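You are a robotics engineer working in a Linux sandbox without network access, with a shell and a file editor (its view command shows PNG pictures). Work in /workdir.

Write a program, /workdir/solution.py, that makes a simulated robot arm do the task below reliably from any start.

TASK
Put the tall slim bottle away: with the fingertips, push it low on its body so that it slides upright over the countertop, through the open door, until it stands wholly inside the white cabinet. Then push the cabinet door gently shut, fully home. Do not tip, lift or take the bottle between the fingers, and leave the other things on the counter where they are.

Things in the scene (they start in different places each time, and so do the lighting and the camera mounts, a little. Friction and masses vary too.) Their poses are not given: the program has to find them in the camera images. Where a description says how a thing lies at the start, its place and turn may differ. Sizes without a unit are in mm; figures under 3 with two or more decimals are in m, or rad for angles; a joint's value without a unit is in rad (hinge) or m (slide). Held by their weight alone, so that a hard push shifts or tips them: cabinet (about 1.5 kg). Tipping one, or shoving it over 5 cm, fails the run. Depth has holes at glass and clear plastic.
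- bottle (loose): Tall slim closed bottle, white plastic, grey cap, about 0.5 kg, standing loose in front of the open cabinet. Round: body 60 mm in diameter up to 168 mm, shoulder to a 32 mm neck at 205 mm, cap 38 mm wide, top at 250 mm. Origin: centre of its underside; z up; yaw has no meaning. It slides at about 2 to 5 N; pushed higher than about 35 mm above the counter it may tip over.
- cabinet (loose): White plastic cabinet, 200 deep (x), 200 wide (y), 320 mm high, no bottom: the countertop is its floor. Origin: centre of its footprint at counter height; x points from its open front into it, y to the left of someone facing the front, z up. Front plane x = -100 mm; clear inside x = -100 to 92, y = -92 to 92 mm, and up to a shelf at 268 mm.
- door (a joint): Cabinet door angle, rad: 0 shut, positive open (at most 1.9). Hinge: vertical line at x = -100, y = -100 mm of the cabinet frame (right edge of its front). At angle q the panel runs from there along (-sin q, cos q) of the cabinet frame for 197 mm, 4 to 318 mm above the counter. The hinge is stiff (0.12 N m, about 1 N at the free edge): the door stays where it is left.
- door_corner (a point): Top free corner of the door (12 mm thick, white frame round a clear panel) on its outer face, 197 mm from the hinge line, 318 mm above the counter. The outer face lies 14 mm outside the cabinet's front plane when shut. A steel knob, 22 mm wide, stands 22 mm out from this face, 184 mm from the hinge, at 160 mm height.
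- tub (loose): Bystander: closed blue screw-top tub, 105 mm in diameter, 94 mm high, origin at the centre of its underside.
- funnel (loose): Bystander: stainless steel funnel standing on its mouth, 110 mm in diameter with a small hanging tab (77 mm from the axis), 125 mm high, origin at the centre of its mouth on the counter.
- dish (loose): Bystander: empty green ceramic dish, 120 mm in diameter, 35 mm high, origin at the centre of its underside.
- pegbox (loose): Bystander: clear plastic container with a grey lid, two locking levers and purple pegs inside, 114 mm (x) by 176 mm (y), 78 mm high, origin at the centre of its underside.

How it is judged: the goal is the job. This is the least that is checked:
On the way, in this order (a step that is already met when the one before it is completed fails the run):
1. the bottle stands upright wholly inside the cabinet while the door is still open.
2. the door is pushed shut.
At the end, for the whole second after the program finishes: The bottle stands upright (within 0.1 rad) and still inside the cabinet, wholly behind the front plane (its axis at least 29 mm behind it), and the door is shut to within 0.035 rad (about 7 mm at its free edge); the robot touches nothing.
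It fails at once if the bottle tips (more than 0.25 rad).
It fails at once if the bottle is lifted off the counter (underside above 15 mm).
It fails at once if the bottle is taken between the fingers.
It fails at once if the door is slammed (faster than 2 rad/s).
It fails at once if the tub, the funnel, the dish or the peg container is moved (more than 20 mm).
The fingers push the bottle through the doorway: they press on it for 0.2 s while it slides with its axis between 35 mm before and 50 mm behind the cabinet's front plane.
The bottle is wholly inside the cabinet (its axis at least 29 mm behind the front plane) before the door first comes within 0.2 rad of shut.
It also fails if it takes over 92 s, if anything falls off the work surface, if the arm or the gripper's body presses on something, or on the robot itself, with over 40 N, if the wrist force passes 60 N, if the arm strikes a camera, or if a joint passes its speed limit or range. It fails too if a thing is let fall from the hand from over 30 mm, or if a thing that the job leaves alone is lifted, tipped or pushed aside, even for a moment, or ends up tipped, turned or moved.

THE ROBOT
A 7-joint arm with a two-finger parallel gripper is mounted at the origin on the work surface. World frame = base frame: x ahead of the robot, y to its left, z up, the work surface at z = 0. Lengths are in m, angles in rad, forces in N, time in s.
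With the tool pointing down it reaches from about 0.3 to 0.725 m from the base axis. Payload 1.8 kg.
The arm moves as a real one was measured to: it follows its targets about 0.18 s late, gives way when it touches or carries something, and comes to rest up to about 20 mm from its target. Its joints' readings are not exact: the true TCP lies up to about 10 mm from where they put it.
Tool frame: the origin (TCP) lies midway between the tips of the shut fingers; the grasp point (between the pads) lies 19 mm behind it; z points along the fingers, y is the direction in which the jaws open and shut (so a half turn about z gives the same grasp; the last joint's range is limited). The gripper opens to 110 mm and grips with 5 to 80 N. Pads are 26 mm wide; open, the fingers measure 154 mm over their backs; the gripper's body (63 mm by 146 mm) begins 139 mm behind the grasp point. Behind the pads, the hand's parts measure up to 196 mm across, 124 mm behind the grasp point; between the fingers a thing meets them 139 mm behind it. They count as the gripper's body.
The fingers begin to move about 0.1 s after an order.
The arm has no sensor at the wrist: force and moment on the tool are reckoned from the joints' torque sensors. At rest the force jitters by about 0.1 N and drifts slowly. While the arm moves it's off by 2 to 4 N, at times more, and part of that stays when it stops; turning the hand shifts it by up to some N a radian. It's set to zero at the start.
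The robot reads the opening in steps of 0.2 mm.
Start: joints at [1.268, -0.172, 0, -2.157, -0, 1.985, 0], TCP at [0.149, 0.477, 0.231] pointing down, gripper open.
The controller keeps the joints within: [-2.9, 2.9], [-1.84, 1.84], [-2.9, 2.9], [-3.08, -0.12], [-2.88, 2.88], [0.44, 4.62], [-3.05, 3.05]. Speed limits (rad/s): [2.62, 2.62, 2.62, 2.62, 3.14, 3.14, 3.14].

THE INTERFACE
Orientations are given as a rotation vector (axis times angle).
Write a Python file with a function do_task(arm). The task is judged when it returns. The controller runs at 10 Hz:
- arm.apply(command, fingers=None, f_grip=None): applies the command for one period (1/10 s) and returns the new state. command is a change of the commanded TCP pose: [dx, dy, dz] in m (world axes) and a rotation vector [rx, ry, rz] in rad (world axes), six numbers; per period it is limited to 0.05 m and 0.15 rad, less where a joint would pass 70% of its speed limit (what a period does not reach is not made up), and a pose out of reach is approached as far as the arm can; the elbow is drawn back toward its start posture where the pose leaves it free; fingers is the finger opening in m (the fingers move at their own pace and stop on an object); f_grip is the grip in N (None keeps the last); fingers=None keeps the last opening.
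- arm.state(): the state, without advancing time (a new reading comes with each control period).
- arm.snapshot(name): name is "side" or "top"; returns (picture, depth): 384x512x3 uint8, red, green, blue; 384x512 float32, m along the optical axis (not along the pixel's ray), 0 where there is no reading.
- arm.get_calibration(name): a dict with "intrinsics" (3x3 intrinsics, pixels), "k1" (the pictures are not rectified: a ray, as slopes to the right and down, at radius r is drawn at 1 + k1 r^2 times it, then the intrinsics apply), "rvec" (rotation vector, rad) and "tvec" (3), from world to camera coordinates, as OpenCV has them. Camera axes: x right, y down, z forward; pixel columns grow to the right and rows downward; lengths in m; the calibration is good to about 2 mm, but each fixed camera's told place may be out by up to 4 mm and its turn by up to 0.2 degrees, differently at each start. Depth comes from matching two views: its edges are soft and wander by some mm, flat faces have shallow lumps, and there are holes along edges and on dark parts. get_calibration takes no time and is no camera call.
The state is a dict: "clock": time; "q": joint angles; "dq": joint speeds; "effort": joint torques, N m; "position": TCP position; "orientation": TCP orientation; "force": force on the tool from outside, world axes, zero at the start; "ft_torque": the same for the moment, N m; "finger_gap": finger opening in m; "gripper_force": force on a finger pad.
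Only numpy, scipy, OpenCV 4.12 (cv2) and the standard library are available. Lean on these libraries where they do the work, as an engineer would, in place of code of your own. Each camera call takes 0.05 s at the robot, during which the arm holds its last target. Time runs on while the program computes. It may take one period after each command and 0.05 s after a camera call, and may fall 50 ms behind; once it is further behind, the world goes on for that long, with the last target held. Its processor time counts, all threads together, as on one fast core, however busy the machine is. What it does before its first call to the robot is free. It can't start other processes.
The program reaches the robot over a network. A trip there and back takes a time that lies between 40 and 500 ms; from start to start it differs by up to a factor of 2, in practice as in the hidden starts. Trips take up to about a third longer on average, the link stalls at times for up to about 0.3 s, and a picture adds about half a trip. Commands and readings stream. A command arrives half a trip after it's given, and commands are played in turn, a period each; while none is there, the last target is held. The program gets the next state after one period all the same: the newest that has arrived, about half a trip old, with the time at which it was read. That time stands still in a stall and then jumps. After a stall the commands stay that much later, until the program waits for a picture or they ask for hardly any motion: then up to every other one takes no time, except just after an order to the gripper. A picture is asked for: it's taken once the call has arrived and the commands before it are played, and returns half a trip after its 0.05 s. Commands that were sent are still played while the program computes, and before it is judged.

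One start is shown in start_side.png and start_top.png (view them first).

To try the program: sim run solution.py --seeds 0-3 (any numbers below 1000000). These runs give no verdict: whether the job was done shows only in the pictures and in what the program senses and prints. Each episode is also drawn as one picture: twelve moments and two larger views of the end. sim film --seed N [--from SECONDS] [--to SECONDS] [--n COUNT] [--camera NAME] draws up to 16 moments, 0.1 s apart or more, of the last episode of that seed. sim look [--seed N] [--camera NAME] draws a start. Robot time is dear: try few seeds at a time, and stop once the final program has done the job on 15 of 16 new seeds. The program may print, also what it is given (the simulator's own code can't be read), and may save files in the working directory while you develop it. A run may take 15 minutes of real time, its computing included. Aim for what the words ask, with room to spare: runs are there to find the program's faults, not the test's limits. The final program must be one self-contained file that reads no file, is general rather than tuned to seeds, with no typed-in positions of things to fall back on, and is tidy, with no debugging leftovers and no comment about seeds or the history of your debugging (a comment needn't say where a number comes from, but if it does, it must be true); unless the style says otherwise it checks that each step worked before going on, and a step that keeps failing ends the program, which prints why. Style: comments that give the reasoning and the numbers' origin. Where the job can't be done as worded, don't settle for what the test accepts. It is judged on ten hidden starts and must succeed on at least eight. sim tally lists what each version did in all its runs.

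View /workdir/start_side.png

View /workdir/start_top.png

```bash
cd /workdir; ls -la; sim --help; sim run --help; sim look --help; sim film --help; nproc; python3 -c "import matplotlib; print(matplotlib.__version__)"; python3 --version
```

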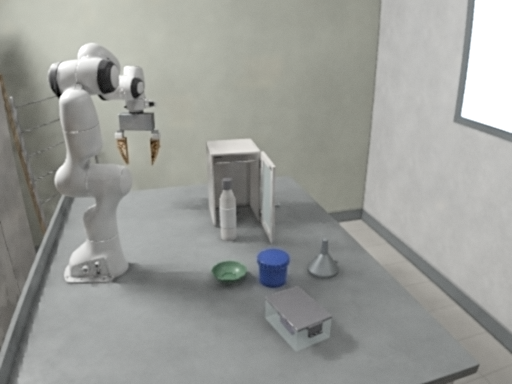

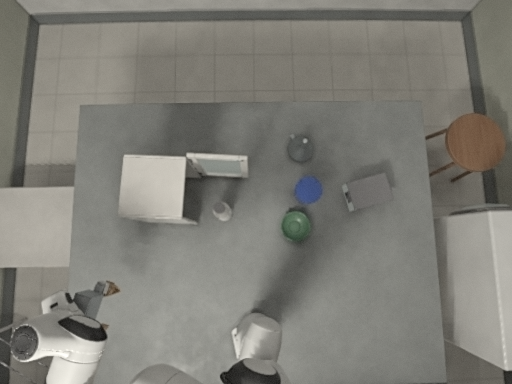

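```text
total 452
drwxr-xr-x  3 agent agent   4096 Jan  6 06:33 .
drwxr-xr-x 23 root  root    4096 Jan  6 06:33 ..
drwxr-xr-x  2 agent agent   4096 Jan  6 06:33 pics
-rw-r--r--  1 agent agent 215365 Jan  1  1970 start_side.png
-rw-r--r--  1 agent agent 231393 Jan  1  1970 start_top.png
usage: sim [-h] {run,look,film,tally} ...

positional arguments:
  {run,look,film,tally}

options:
  -h, --help            show this help message and exit
usage: sim run [-h] [--seeds SEEDS] [--film] program

positional arguments:
  program

options:
  -h, --help     show this help message and exit
  --seeds SEEDS
  --film
usage: sim look [-h] [--seed SEED] [--camera CAMERA]

options:
  -h, --help       show this help message and exit
  --seed SEED
  --camera CAMERA
usage: sim film [-h] [--seed SEED] [--from START] [--to STOP] [--n N]
                [--camera CAMERA]

options:
  -h, --help       show this help message and exit
  --seed SEED
  --from START
  --to STOP
  --n N
  --camera CAMERA
4
Python 3.13.15
Traceback (most recent call last):
  File "<string>", line 1, in <module>
    import matplotlib; print(matplotlib.__version__)
    ^^^^^^^^^^^^^^^^^
ModuleNotFoundError: No module named 'matplotlib'
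```

```bash
cd /workdir; mkdir -p data; cat > cap.py <<'E'
import numpy as np, pickle, time, os
def do_task(arm):
    d={'state':arm.state()}
    for n in ('side','top'):
        d[n]=[arm.snapshot(n) for _ in range(3)]
        d[n+'_cal']=arm.get_calibration(n)
    print(d['state'],arm.state()['clock'],d['side_cal'],d['top_cal'])
    pickle.dump(d,open('data/cap_%d.pkl'%time.time_ns(),'wb'))
E
time sim run cap.py --seeds 0-7; ls data pics; sim tally
```

```text
seed 0: ran (3.07 s)
  peaks (forces smoothed over 0.04 s; joint_speed as a share of its limit): {'wrist_N': 0.05, 'joint_speed': 0.0}
  printed:
    {'clock': 0.0, 'q': array([ 1.26799395e+00, -1.71667602e-01, -9.39920086e-06, -2.16050012e+00,
            9.85329509e-08,  1.98519109e+00,  1.19759514e-05]), 'dq': array([-1.48272195e-03, -1.04827516e-03, -2.00491489e-03, -6.25057587e-04,
            3.34686855e-04,  2.75668168e-03,  9.60264540e-05]), 'effort': array([-1.56044959e-02, -2.74860391e+01, -1.43597514e-01,  2.56065816e+01,
            7.56764859e-01,  2.76198831e+00,  7.07053516e-02]), 'position': array([0.14864395, 0.47578367, 0.22933479]), 'orientation': array([ 2.52935549,  1.85967844, -0.00460678]), 'force': array([0., 0., 0.]), 'ft_torque': array([-0.00421055, -0.00272354, -0.00633333]), 'gripper_force': 0.0, 'finger_gap': 0.110572} 1.7 {'intrinsics': array([[408.9972335 ,   0.        , 253.23403636],
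           [  0.        , 408.9972335 , 196.52412318],
           [  0.        ,   0.        ,   1.        ]]), 'k1': -0.15046038004692303, 'rvec': array([ 1.94992439, -0.24497552,  0.1786611 ]), 'tvec': array([-0.52301153,  0.22064743,  1.41478599])} {'intrinsics': array([[327.37344277,   0.        , 256.93001935],
           [  0.        , 327.37344277, 191.10142088],
           [  0.        ,   0.        ,   1.        ]]), 'k1': -0.0342923310057212, 'rvec': array([ 2.12357162, -2.13573181,  0.19203803]), 'tvec': array([-0.01646398,  0.5559111 ,  1.23938348])}
seed 1: ran (2.88 s)
  peaks (forces smoothed over 0.04 s; joint_speed as a share of its limit): {'wrist_N': 0.05, 'joint_speed': 0.0}
  printed:
    {'clock': 0.0, 'q': array([ 1.26800147e+00, -1.71660714e-01, -1.98817860e-05, -2.16050760e+00,
            2.22188384e-06,  1.98521097e+00, -2.88118372e-06]), 'dq': array([-0.00125138, -0.00046074,  0.00101344,  0.00074357,  0.00053328,
            0.00155582,  0.00054928]), 'effort': array([-1.30979069e-02, -2.74673877e+01, -1.34631104e-01,  2.56287840e+01,
            7.73379292e-01,  2.76915176e+00,  7.04133208e-02]), 'position': array([0.14864543, 0.47578635, 0.22932955]), 'orientation': array([ 2.52935016,  1.85969633, -0.00460332]), 'force': array([0., 0., 0.]), 'ft_torque': array([ 0.0062498 , -0.01429925,  0.00423058]), 'gripper_force': 0.0, 'finger_gap': 0.110572} 1.5083 {'intrinsics': array([[408.9972335 ,   0.        , 253.23403636],
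           [  0.        , 408.9972335 , 196.52412318],
           [  0.        ,   0.        ,   1.        ]]), 'k1': -0.15046038004692303, 'rvec': array([ 1.95511677, -0.28182569,  0.15163185]), 'tvec': array([-0.50791487,  0.24246834,  1.41076779])} {'intrinsics': array([[327.37344277,   0.        , 256.93001935],
           [  0.        , 327.37344277, 191.10142088],
           [  0.        ,   0.        ,   1.        ]]), 'k1': -0.0342923310057212, 'rvec': array([ 2.10190172, -2.14482544,  0.19634379]), 'tvec': array([0.00441467, 0.55546174, 1.25983232])}
seed 2: ran (3.18 s)
  peaks (forces smoothed over 0.04 s; joint_speed as a share of its limit): {'wrist_N': 0.05, 'joint_speed': 0.0}
  printed:
    {'clock': 0.0, 'q': array([ 1.26801159e+00, -1.71660456e-01, -1.50474045e-05, -2.16050082e+00,
           -5.95601109e-06,  1.98521700e+00,  2.12818925e-06]), 'dq': array([ 1.08553323e-03,  1.70479278e-04,  2.53405267e-04, -1.77842184e-03,
            3.37976686e-04,  7.48581184e-04,  6.02384335e-05]), 'effort': array([-1.59409743e-02, -2.74845076e+01, -1.62507101e-01,  2.56063781e+01,
            7.61874610e-01,  2.76325415e+00,  5.05309106e-02]), 'position': array([0.14864213, 0.47579261, 0.22933314]), 'orientation': array([ 2.52933851,  1.85971344, -0.00457969]), 'force': array([0., 0., 0.]), 'ft_torque': array([ 0.00157399,  0.00821161, -0.00447235]), 'gripper_force': 0.0, 'finger_gap': 0.110572} 1.7917 {'intrinsics': array([[408.9972335 ,   0.        , 253.23403636],
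           [  0.        , 408.9972335 , 196.52412318],
           [  0.        ,   0.        ,   1.        ]]), 'k1': -0.15046038004692303, 'rvec': array([ 1.97679744, -0.25909883,  0.18485146]), 'tvec': array([-0.52926894,  0.22137663,  1.41505148])} {'intrinsics': array([[327.37344277,   0.        , 256.93001935],
           [  0.        , 327.37344277, 191.10142088],
           [  0.        ,   0.        ,   1.        ]]), 'k1': -0.0342923310057212, 'rvec': array([ 2.15747401, -2.12055119,  0.22183311]), 'tvec': array([-0.03072957,  0.55826747,  1.26397872])}
seed 3: ran (2.53 s)
  peaks (forces smoothed over 0.04 s; joint_speed as a share of its limit): {'wrist_N': 0.05, 'joint_speed': 0.0}
  printed:
    {'clock': 0.0, 'q': array([ 1.26800430e+00, -1.71661809e-01, -2.25549531e-05, -2.16050168e+00,
            1.23384479e-05,  1.98520701e+00,  4.49839129e-06]), 'dq': array([ 0.00025972,  0.00048272, -0.0010069 , -0.00141007, -0.0004285 ,
           -0.00060765, -0.00014607]), 'effort': array([ 2.99506116e-03, -2.74765428e+01, -1.52769409e-01,  2.55893447e+01,
            7.61389708e-01,  2.77407990e+00,  7.43059484e-02]), 'position': array([0.14864294, 0.47578847, 0.22933255]), 'orientation': array([ 2.52936839,  1.85968777, -0.00460848]), 'force': array([0., 0., 0.]), 'ft_torque': array([-0.00415951, -0.00578247, -0.00884241]), 'gripper_force': 0.0, 'finger_gap': 0.110572} 1.1833 {'intrinsics': array([[408.9972335 ,   0.        , 253.23403636],
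           [  0.        , 408.9972335 , 196.52412318],
           [  0.        ,   0.        ,   1.        ]]), 'k1': -0.15046038004692303, 'rvec': array([ 1.94988118, -0.2538434 ,  0.18427281]), 'tvec': array([-0.50830202,  0.22726129,  1.39606626])} {'intrinsics': array([[327.37344277,   0.        , 256.93001935],
           [  0.        , 327.37344277, 191.10142088],
           [  0.        ,   0.        ,   1.        ]]), 'k1': -0.0342923310057212, 'rvec': array([ 2.1624956 , -2.11436473,  0.15136264]), 'tvec': array([-0.00226768,  0.53450699,  1.27935771])}
seed 4: ran (2.82 s)
  peaks (forces smoothed over 0.04 s; joint_speed as a share of its limit): {'wrist_N': 0.05, 'joint_speed': 0.0}
  printed:
    {'clock': 0.0, 'q': array([ 1.26800324e+00, -1.71660397e-01, -1.71699679e-05, -2.16049565e+00,
            3.78984607e-06,  1.98520649e+00, -1.18130847e-05]), 'dq': array([-3.58086536e-04, -1.09560969e-03, -1.42099252e-03, -2.51942137e-04,
            1.78269105e-04,  3.80396347e-05, -1.50174986e-04]), 'effort': array([-9.24759454e-03, -2.74996022e+01, -1.59585237e-01,  2.56097986e+01,
            7.52904953e-01,  2.78780835e+00,  4.60126106e-02]), 'position': array([0.14864399, 0.47579051, 0.22933464]), 'orientation': array([ 2.52934238,  1.85971543, -0.00459518]), 'force': array([0., 0., 0.]), 'ft_torque': array([ 0.01642404, -0.01179643,  0.01763754]), 'gripper_force': 0.0, 'finger_gap': 0.110572} 1.4583 {'intrinsics': array([[408.9972335 ,   0.        , 253.23403636],
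           [  0.        , 408.9972335 , 196.52412318],
           [  0.        ,   0.        ,   1.        ]]), 'k1': -0.15046038004692303, 'rvec': array([ 1.96438423, -0.22238144,  0.14976941]), 'tvec': array([-0.49739058,  0.22369349,  1.45173098])} {'intrinsics': array([[327.37344277,   0.        , 256.93001935],
           [  0.        , 327.37344277, 191.10142088],
           [  0.        ,   0.        ,   1.        ]]), 'k1': -0.0342923310057212, 'rvec': array([ 2.12923492, -2.1040596 ,  0.18357173]), 'tvec': array([-0.00527067,  0.55877709,  1.26319003])}
seed 5: ran (2.91 s)
  peaks (forces smoothed over 0.04 s; joint_speed as a share of its limit): {'wrist_N': 0.05, 'joint_speed': 0.0}
  printed:
    {'clock': 0.0, 'q': array([ 1.26800486e+00, -1.71668367e-01, -1.91244497e-05, -2.16051314e+00,
            5.21774640e-06,  1.98519705e+00, -1.40896992e-05]), 'dq': array([-0.00067664, -0.00179544, -0.0002136 , -0.00064972,  0.00026885,
           -0.00164038, -0.00106743]), 'effort': array([-1.46814115e-03, -2.75041323e+01, -1.42490931e-01,  2.55807595e+01,
            7.49539263e-01,  2.75862211e+00,  7.83167071e-02]), 'position': array([0.14864075, 0.47578108, 0.22932955]), 'orientation': array([ 2.52933307,  1.8597113 , -0.00462067]), 'force': array([0., 0., 0.]), 'ft_torque': array([-0.00138802,  0.00371529,  0.00595565]), 'gripper_force': 0.0, 'finger_gap': 0.110572} 1.5 {'intrinsics': array([[408.9972335 ,   0.        , 253.23403636],
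           [  0.        , 408.9972335 , 196.52412318],
           [  0.        ,   0.        ,   1.        ]]), 'k1': -0.15046038004692303, 'rvec': array([ 1.94094077, -0.28433785,  0.15727117]), 'tvec': array([-0.49995395,  0.26365006,  1.41301955])} {'intrinsics': array([[327.37344277,   0.        , 256.93001935],
           [  0.        , 327.37344277, 191.10142088],
           [  0.        ,   0.        ,   1.        ]]), 'k1': -0.0342923310057212, 'rvec': array([ 2.12480747, -2.15320502,  0.2044787 ]), 'tvec': array([-0.01088547,  0.54661522,  1.25673109])}
seed 6: ran (3.27 s)
  peaks (forces smoothed over 0.04 s; joint_speed as a share of its limit): {'wrist_N': 0.05, 'joint_speed': 0.0}
  printed:
    {'clock': 0.0, 'q': array([ 1.26799328e+00, -1.71669602e-01, -1.93959454e-05, -2.16050490e+00,
           -8.45401355e-06,  1.98521570e+00, -1.08440636e-06]), 'dq': array([ 2.03622665e-04, -1.21945934e-03, -1.19954045e-03, -1.34921861e-04,
           -1.06496661e-04, -5.86166695e-05, -3.52468551e-07]), 'effort': array([ 6.56970043e-03, -2.74683542e+01, -1.42801534e-01,  2.56099274e+01,
            7.41297684e-01,  2.77281461e+00,  5.73912751e-02]), 'position': array([0.14865311, 0.47578786, 0.22933567]), 'orientation': array([ 2.52935643,  1.85969082, -0.00457353]), 'force': array([0., 0., 0.]), 'ft_torque': array([0.00722565, 0.00262949, 0.00335131]), 'gripper_force': 0.0, 'finger_gap': 0.110572} 1.875 {'intrinsics': array([[408.9972335 ,   0.        , 253.23403636],
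           [  0.        , 408.9972335 , 196.52412318],
           [  0.        ,   0.        ,   1.        ]]), 'k1': -0.15046038004692303, 'rvec': array([ 1.94891404, -0.21342572,  0.18367039]), 'tvec': array([-0.51362444,  0.22588791,  1.42493699])} {'intrinsics': array([[327.37344277,   0.        , 256.93001935],
           [  0.        , 327.37344277, 191.10142088],
           [  0.        ,   0.        ,   1.        ]]), 'k1': -0.0342923310057212, 'rvec': array([ 2.15127513, -2.12554283,  0.17344211]), 'tvec': array([-0.02736634,  0.5584388 ,  1.25996343])}
seed 7: ran (2.99 s)
  peaks (forces smoothed over 0.04 s; joint_speed as a share of its limit): {'wrist_N': 0.05, 'joint_speed': 0.0}
  printed:
    {'clock': 0.0, 'q': array([ 1.26799603e+00, -1.71660141e-01, -2.09975078e-05, -2.16051602e+00,
            3.85043999e-06,  1.98519948e+00, -1.47950868e-06]), 'dq': array([ 0.00017094, -0.0002542 ,  0.0006036 , -0.00153174,  0.00015449,
            0.00097388, -0.00074262]), 'effort': array([ 2.26663324e-02, -2.74974405e+01, -1.73821696e-01,  2.56271874e+01,
            7.51533597e-01,  2.74193615e+00,  7.20761903e-02]), 'position': array([0.14864579, 0.4757782 , 0.2293243 ]), 'orientation': array([ 2.52934944,  1.85967905, -0.00463077]), 'force': array([0., 0., 0.]), 'ft_torque': array([-0.00882016,  0.00590673,  0.01600171]), 'gripper_force': 0.0, 'finger_gap': 0.110572} 1.6167 {'intrinsics': array([[408.9972335 ,   0.        , 253.23403636],
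           [  0.        , 408.9972335 , 196.52412318],
           [  0.        ,   0.        ,   1.        ]]), 'k1': -0.15046038004692303, 'rvec': array([ 1.95927994, -0.27790522,  0.14528186]), 'tvec': array([-0.48740851,  0.23162928,  1.43857033])} {'intrinsics': array([[327.37344277,   0.        , 256.93001935],
           [  0.        , 327.37344277, 191.10142088],
           [  0.        ,   0.        ,   1.        ]]), 'k1': -0.0342923310057212, 'rvec': array([ 2.14493572, -2.08687114,  0.18473754]), 'tvec': array([-0.00782953,  0.55284727,  1.24279682])}
8 run
data:
cap_1799217254079548447.pkl
cap_1799217254988378878.pkl
cap_1799217255045887102.pkl
cap_1799217255171016783.pkl
cap_1799217267177621937.pkl
cap_1799217268031769717.pkl
cap_1799217268141918208.pkl
cap_1799217268781706724.pkl

pics:
version 1, cap.py: 8 runs, on seeds 0-7; peak wrist force 0 N, highest fall 0 mm, largest shift of a thing to be left alone 0 mm
The program as it stands hasn't run.

real	0m30.906s
user	0m0.052s
sys	0m0.020s
```

```bash
cd /workdir; cat > vis.py <<'E'
import numpy as np,pickle,glob,cv2
fs=sorted(glob.glob('data/cap_*'))
D=[pickle.load(open(f,'rb')) for f in fs]
def cloud(dep,cal):
    K=cal['intrinsics'];v,u=np.mgrid[:384,:512]
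    p=cv2.undistortPointsIter(np.stack([u,v],-1).reshape(-1,1,2).astype(np.float64),K,np.array([cal['k1'],0,0,0]),None,None,(3,30,1e-9)).reshape(384,512,2)
    P=np.dstack([p,np.ones((384,512))])*dep[...,None]
    R=cv2.Rodrigues(cal['rvec'])[0]
    return (P-cal['tvec'])@R
if __name__=='__main__':
  T=[cv2.resize(d['top'][0][0][110:290,90:420],None,fx=1.5,fy=1.5,interpolation=cv2.INTER_CUBIC) for d in D]
  S=[cv2.resize(d['side'][0][0][110:290,100:430],None,fx=1.5,fy=1.5,interpolation=cv2.INTER_CUBIC) for d in D]
  cv2.imwrite('pics/all.png',np.vstack([np.hstack([T[i],S[i],T[i+4],S[i+4]]) for i in range(4)])[...,::-1])
  d=D[0];rows=[]
  for n,sl in(('top',np.s_[130:250,100:270]),('side',np.s_[130:250,160:330])):
    im,dep=d[n][0];P=cloud(dep,d[n+'_cal'])
    z=cv2.applyColorMap(np.clip(P[...,2]/0.35*255+20,0,255).astype(np.uint8),cv2.COLORMAP_TURBO);z[dep==0]=0
    rows.append(np.hstack([cv2.resize(a[sl],None,fx=5,fy=5,interpolation=cv2.INTER_NEAREST) for a in (im[...,::-1],z)]))
    R=cv2.Rodrigues(d[n+'_cal']['rvec'])[0];print(-R.T@d[n+'_cal']['tvec'])
    a,b=d[n][0][1],d[n][1][1];m=(a>0)&(b>0);print(np.median(abs(a-b)[m]))
  cv2.imwrite('pics/z.png',np.vstack(rows))
E
python3 vis.py
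```

View /workdir/pics/all.png

View /workdir/pics/z.png

```text
[ 0.33621317 -0.00507794  1.34513715]
0.0040296316
[ 0.16695916 -1.29331027  0.74732377]
0.006521225
```

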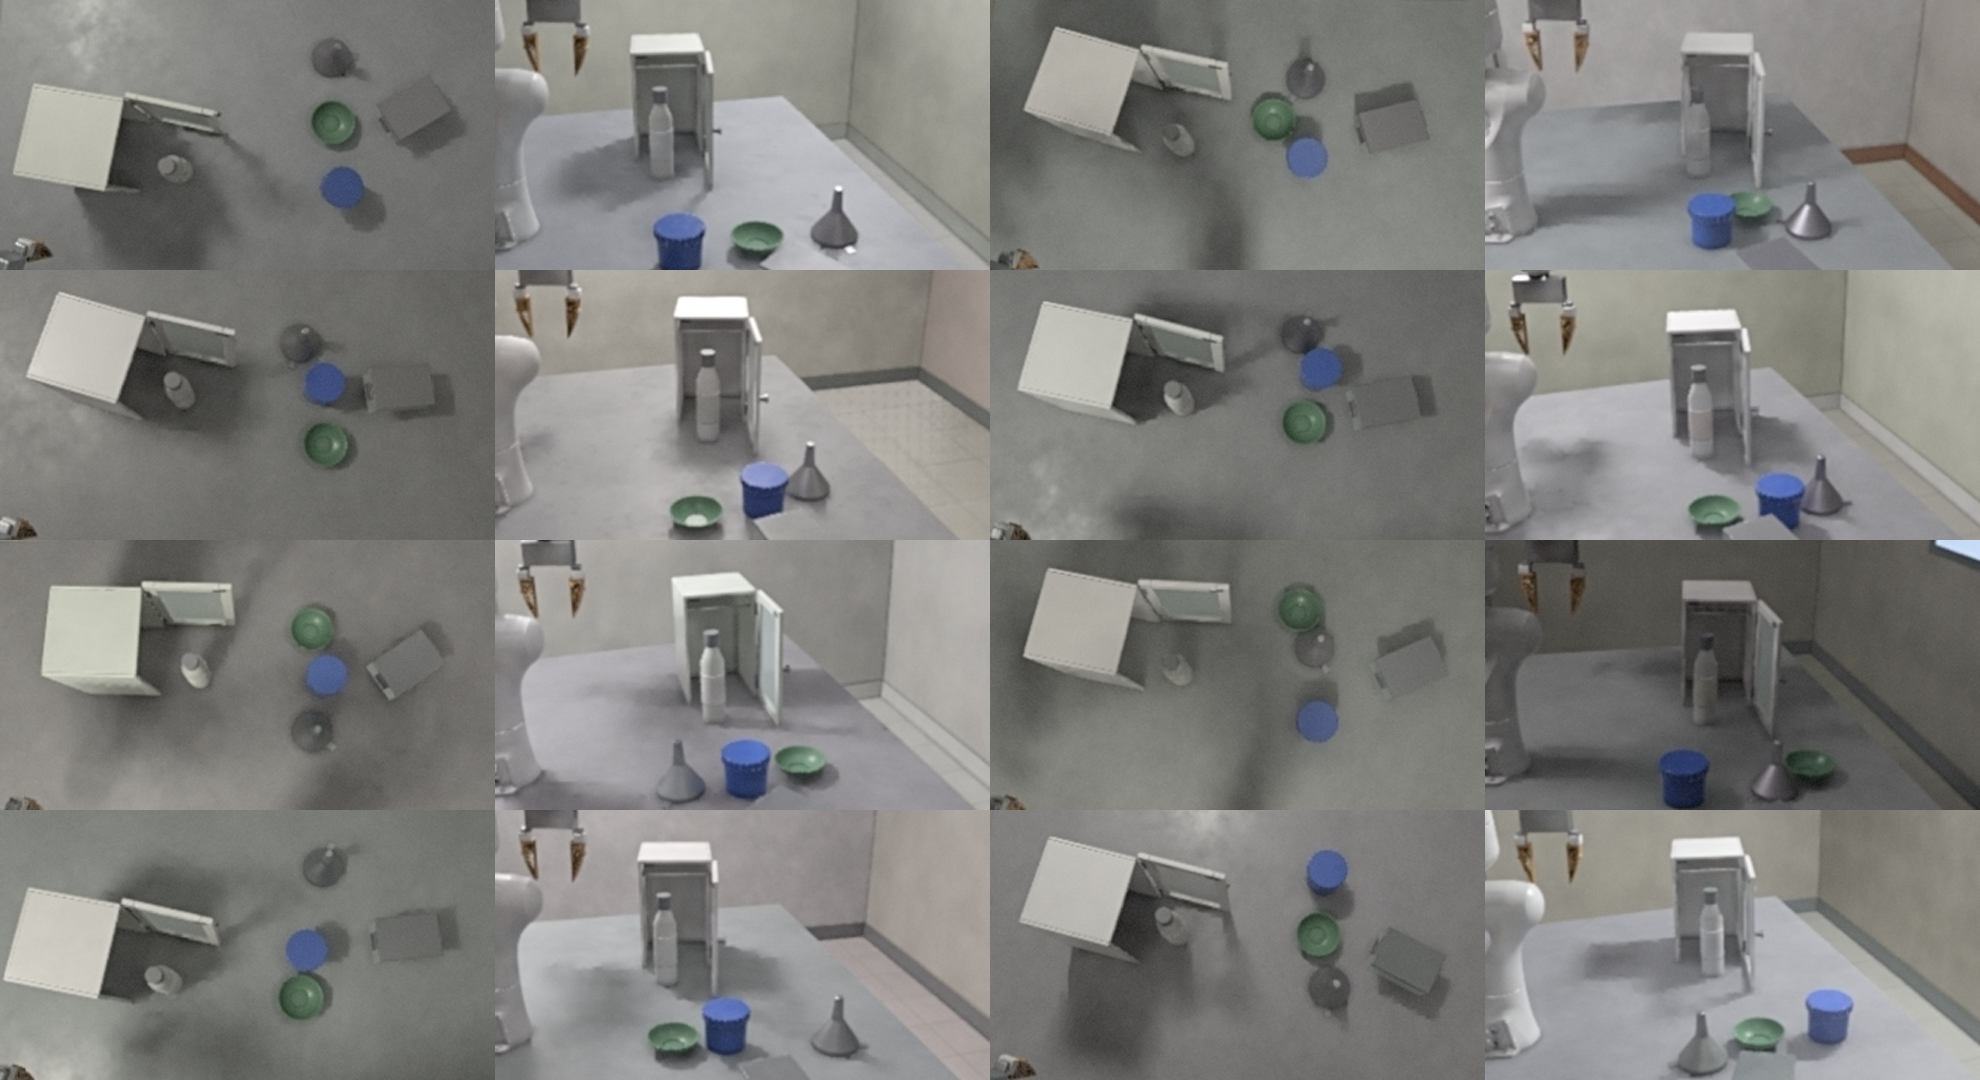

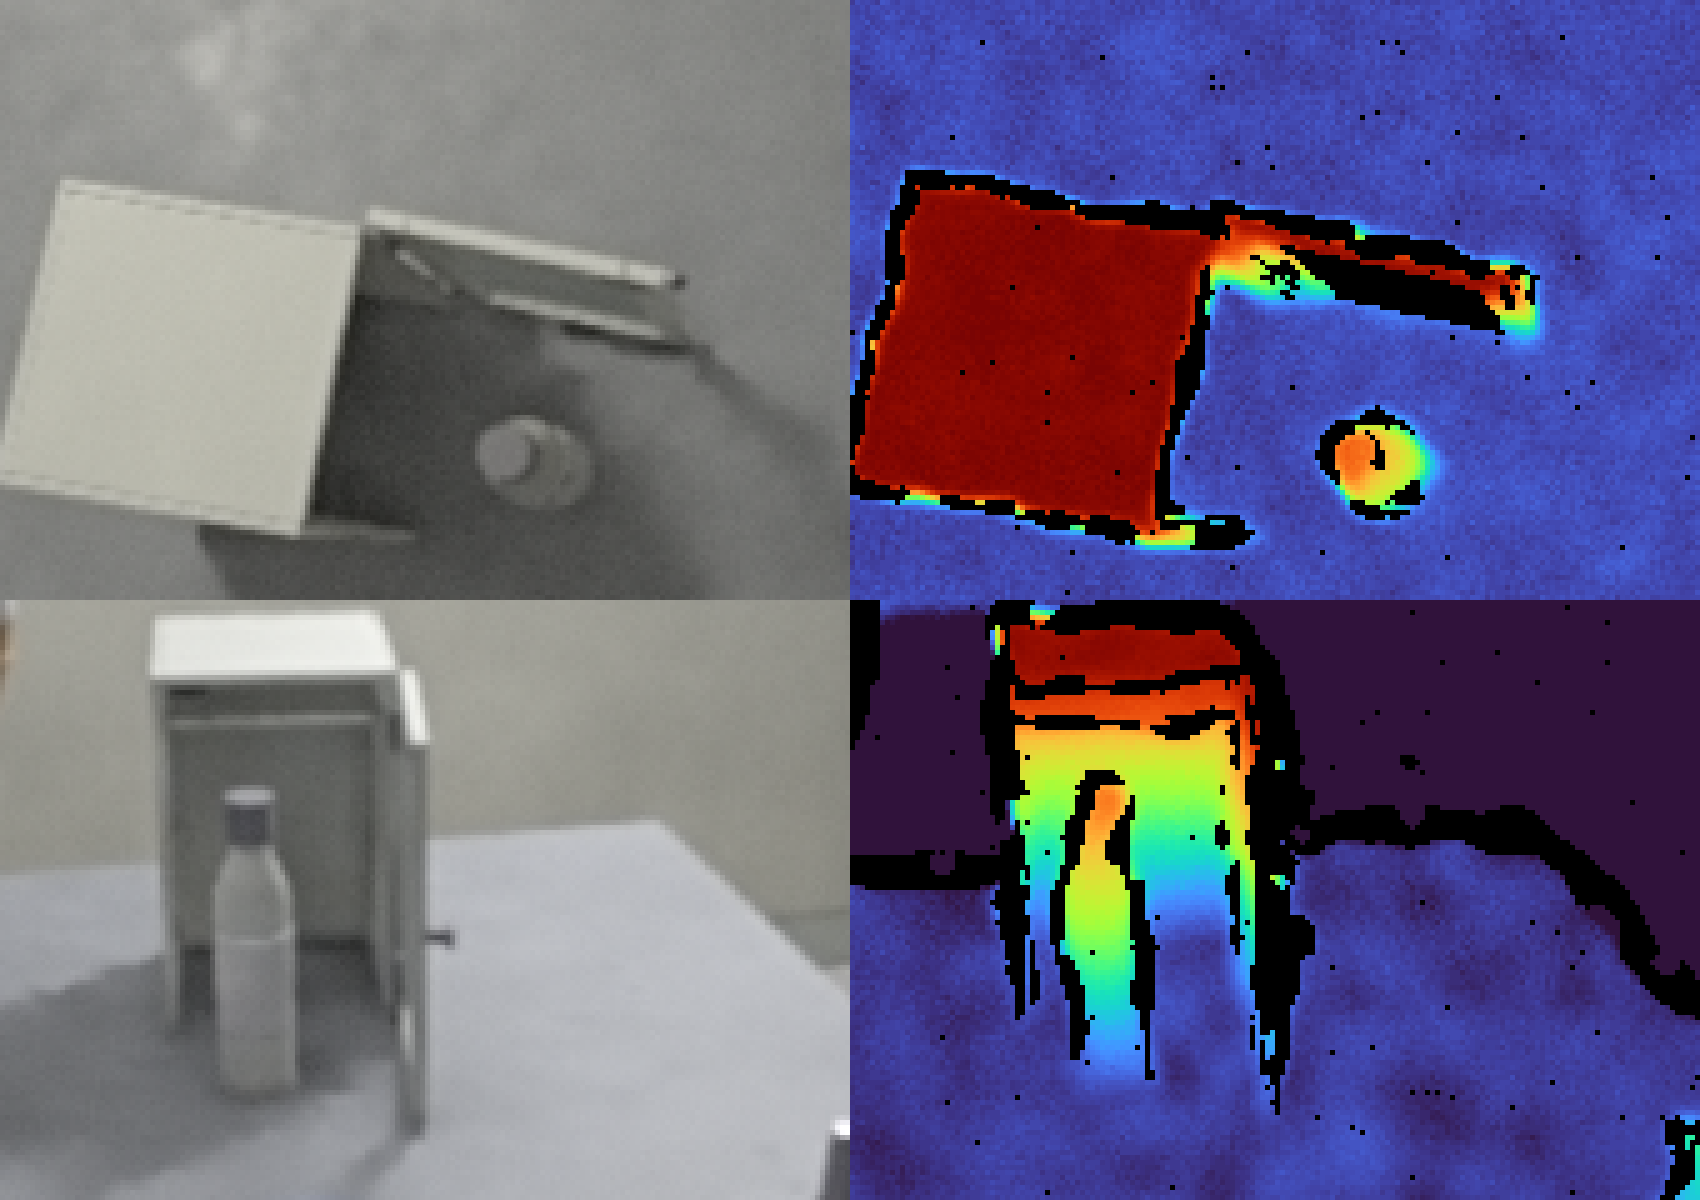

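```bash
cd /workdir; cat > kin.py <<'E'
import numpy as np
from scipy.spatial.transform import Rotation as Rot
A=[0,0,0,.0825,-.0825,0,.088];Dd=[.333,0,.316,0,.384,0,0];AL=[0,-1,1,1,-1,1,1]
def frames(q):
    T=np.eye(4);o=[]
    for a,d,al,t in zip(A,Dd,AL,q):
        ca,sa=np.cos(al*np.pi/2),np.sin(al*np.pi/2);c,s=np.cos(t),np.sin(t)
        T=T@np.array([[c,-s,0,a],[s*ca,c*ca,-sa,-d*sa],[s*sa,c*sa,ca,d*ca],[0,0,0,1]]);o.append(T)
    return o
if __name__=='__main__':
    from vis import *
    s=D[0]['state'];T=frames(s['q'])[-1]
    print(T[:3,:3].T@(s['position']-T[:3,3]),Rot.from_matrix(T[:3,:3].T@Rot.from_rotvec(s['orientation']).as_matrix()).as_rotvec())
    print(Rot.from_rotvec(s['orientation']).as_matrix())
    rows=[]
    for d in D:
        im=np.zeros((450,350,3),np.uint8)
        for n in('side','top'):
          for k in range(3):
            P=cloud(d[n][k][1],d[n+'_cal'])[d[n][k][1]>0]
            P=P[(P[:,2]>0.02)&(P[:,2]<.36)&(P[:,0]>.2)&(P[:,0]<.9)&(abs(P[:,1]-.05)<.449)]
            P=P[np.argsort(P[:,2])]
            c=cv2.applyColorMap((P[:,2]/.36*255).astype(np.uint8)[:,None],cv2.COLORMAP_TURBO)[:,0]
            im[((.5-P[:,1])*500).astype(int),((P[:,0]-.2)*500).astype(int)]=c
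        im[::50,::3]=90;im[::3,::50]=90
        rows.append(im)
    cv2.imwrite('pics/z.png',cv2.resize(np.vstack([np.hstack(rows[:4]),np.hstack(rows[4:])]),None,fx=1.4,fy=1.4))
E
python3 kin.py
```

View /workdir/pics/z.png

```text
[ 5.81090136e-17 -8.27098749e-16  3.48300000e-01] [ 1.89258555e-15  1.32085756e-16 -1.11919667e-16]
[[ 2.98214648e-01  9.54498203e-01 -1.09780155e-03]
 [ 9.54491920e-01 -2.98216668e-01 -3.46304348e-03]
 [-3.63285150e-03 -1.51124163e-05 -9.99993401e-01]]
```

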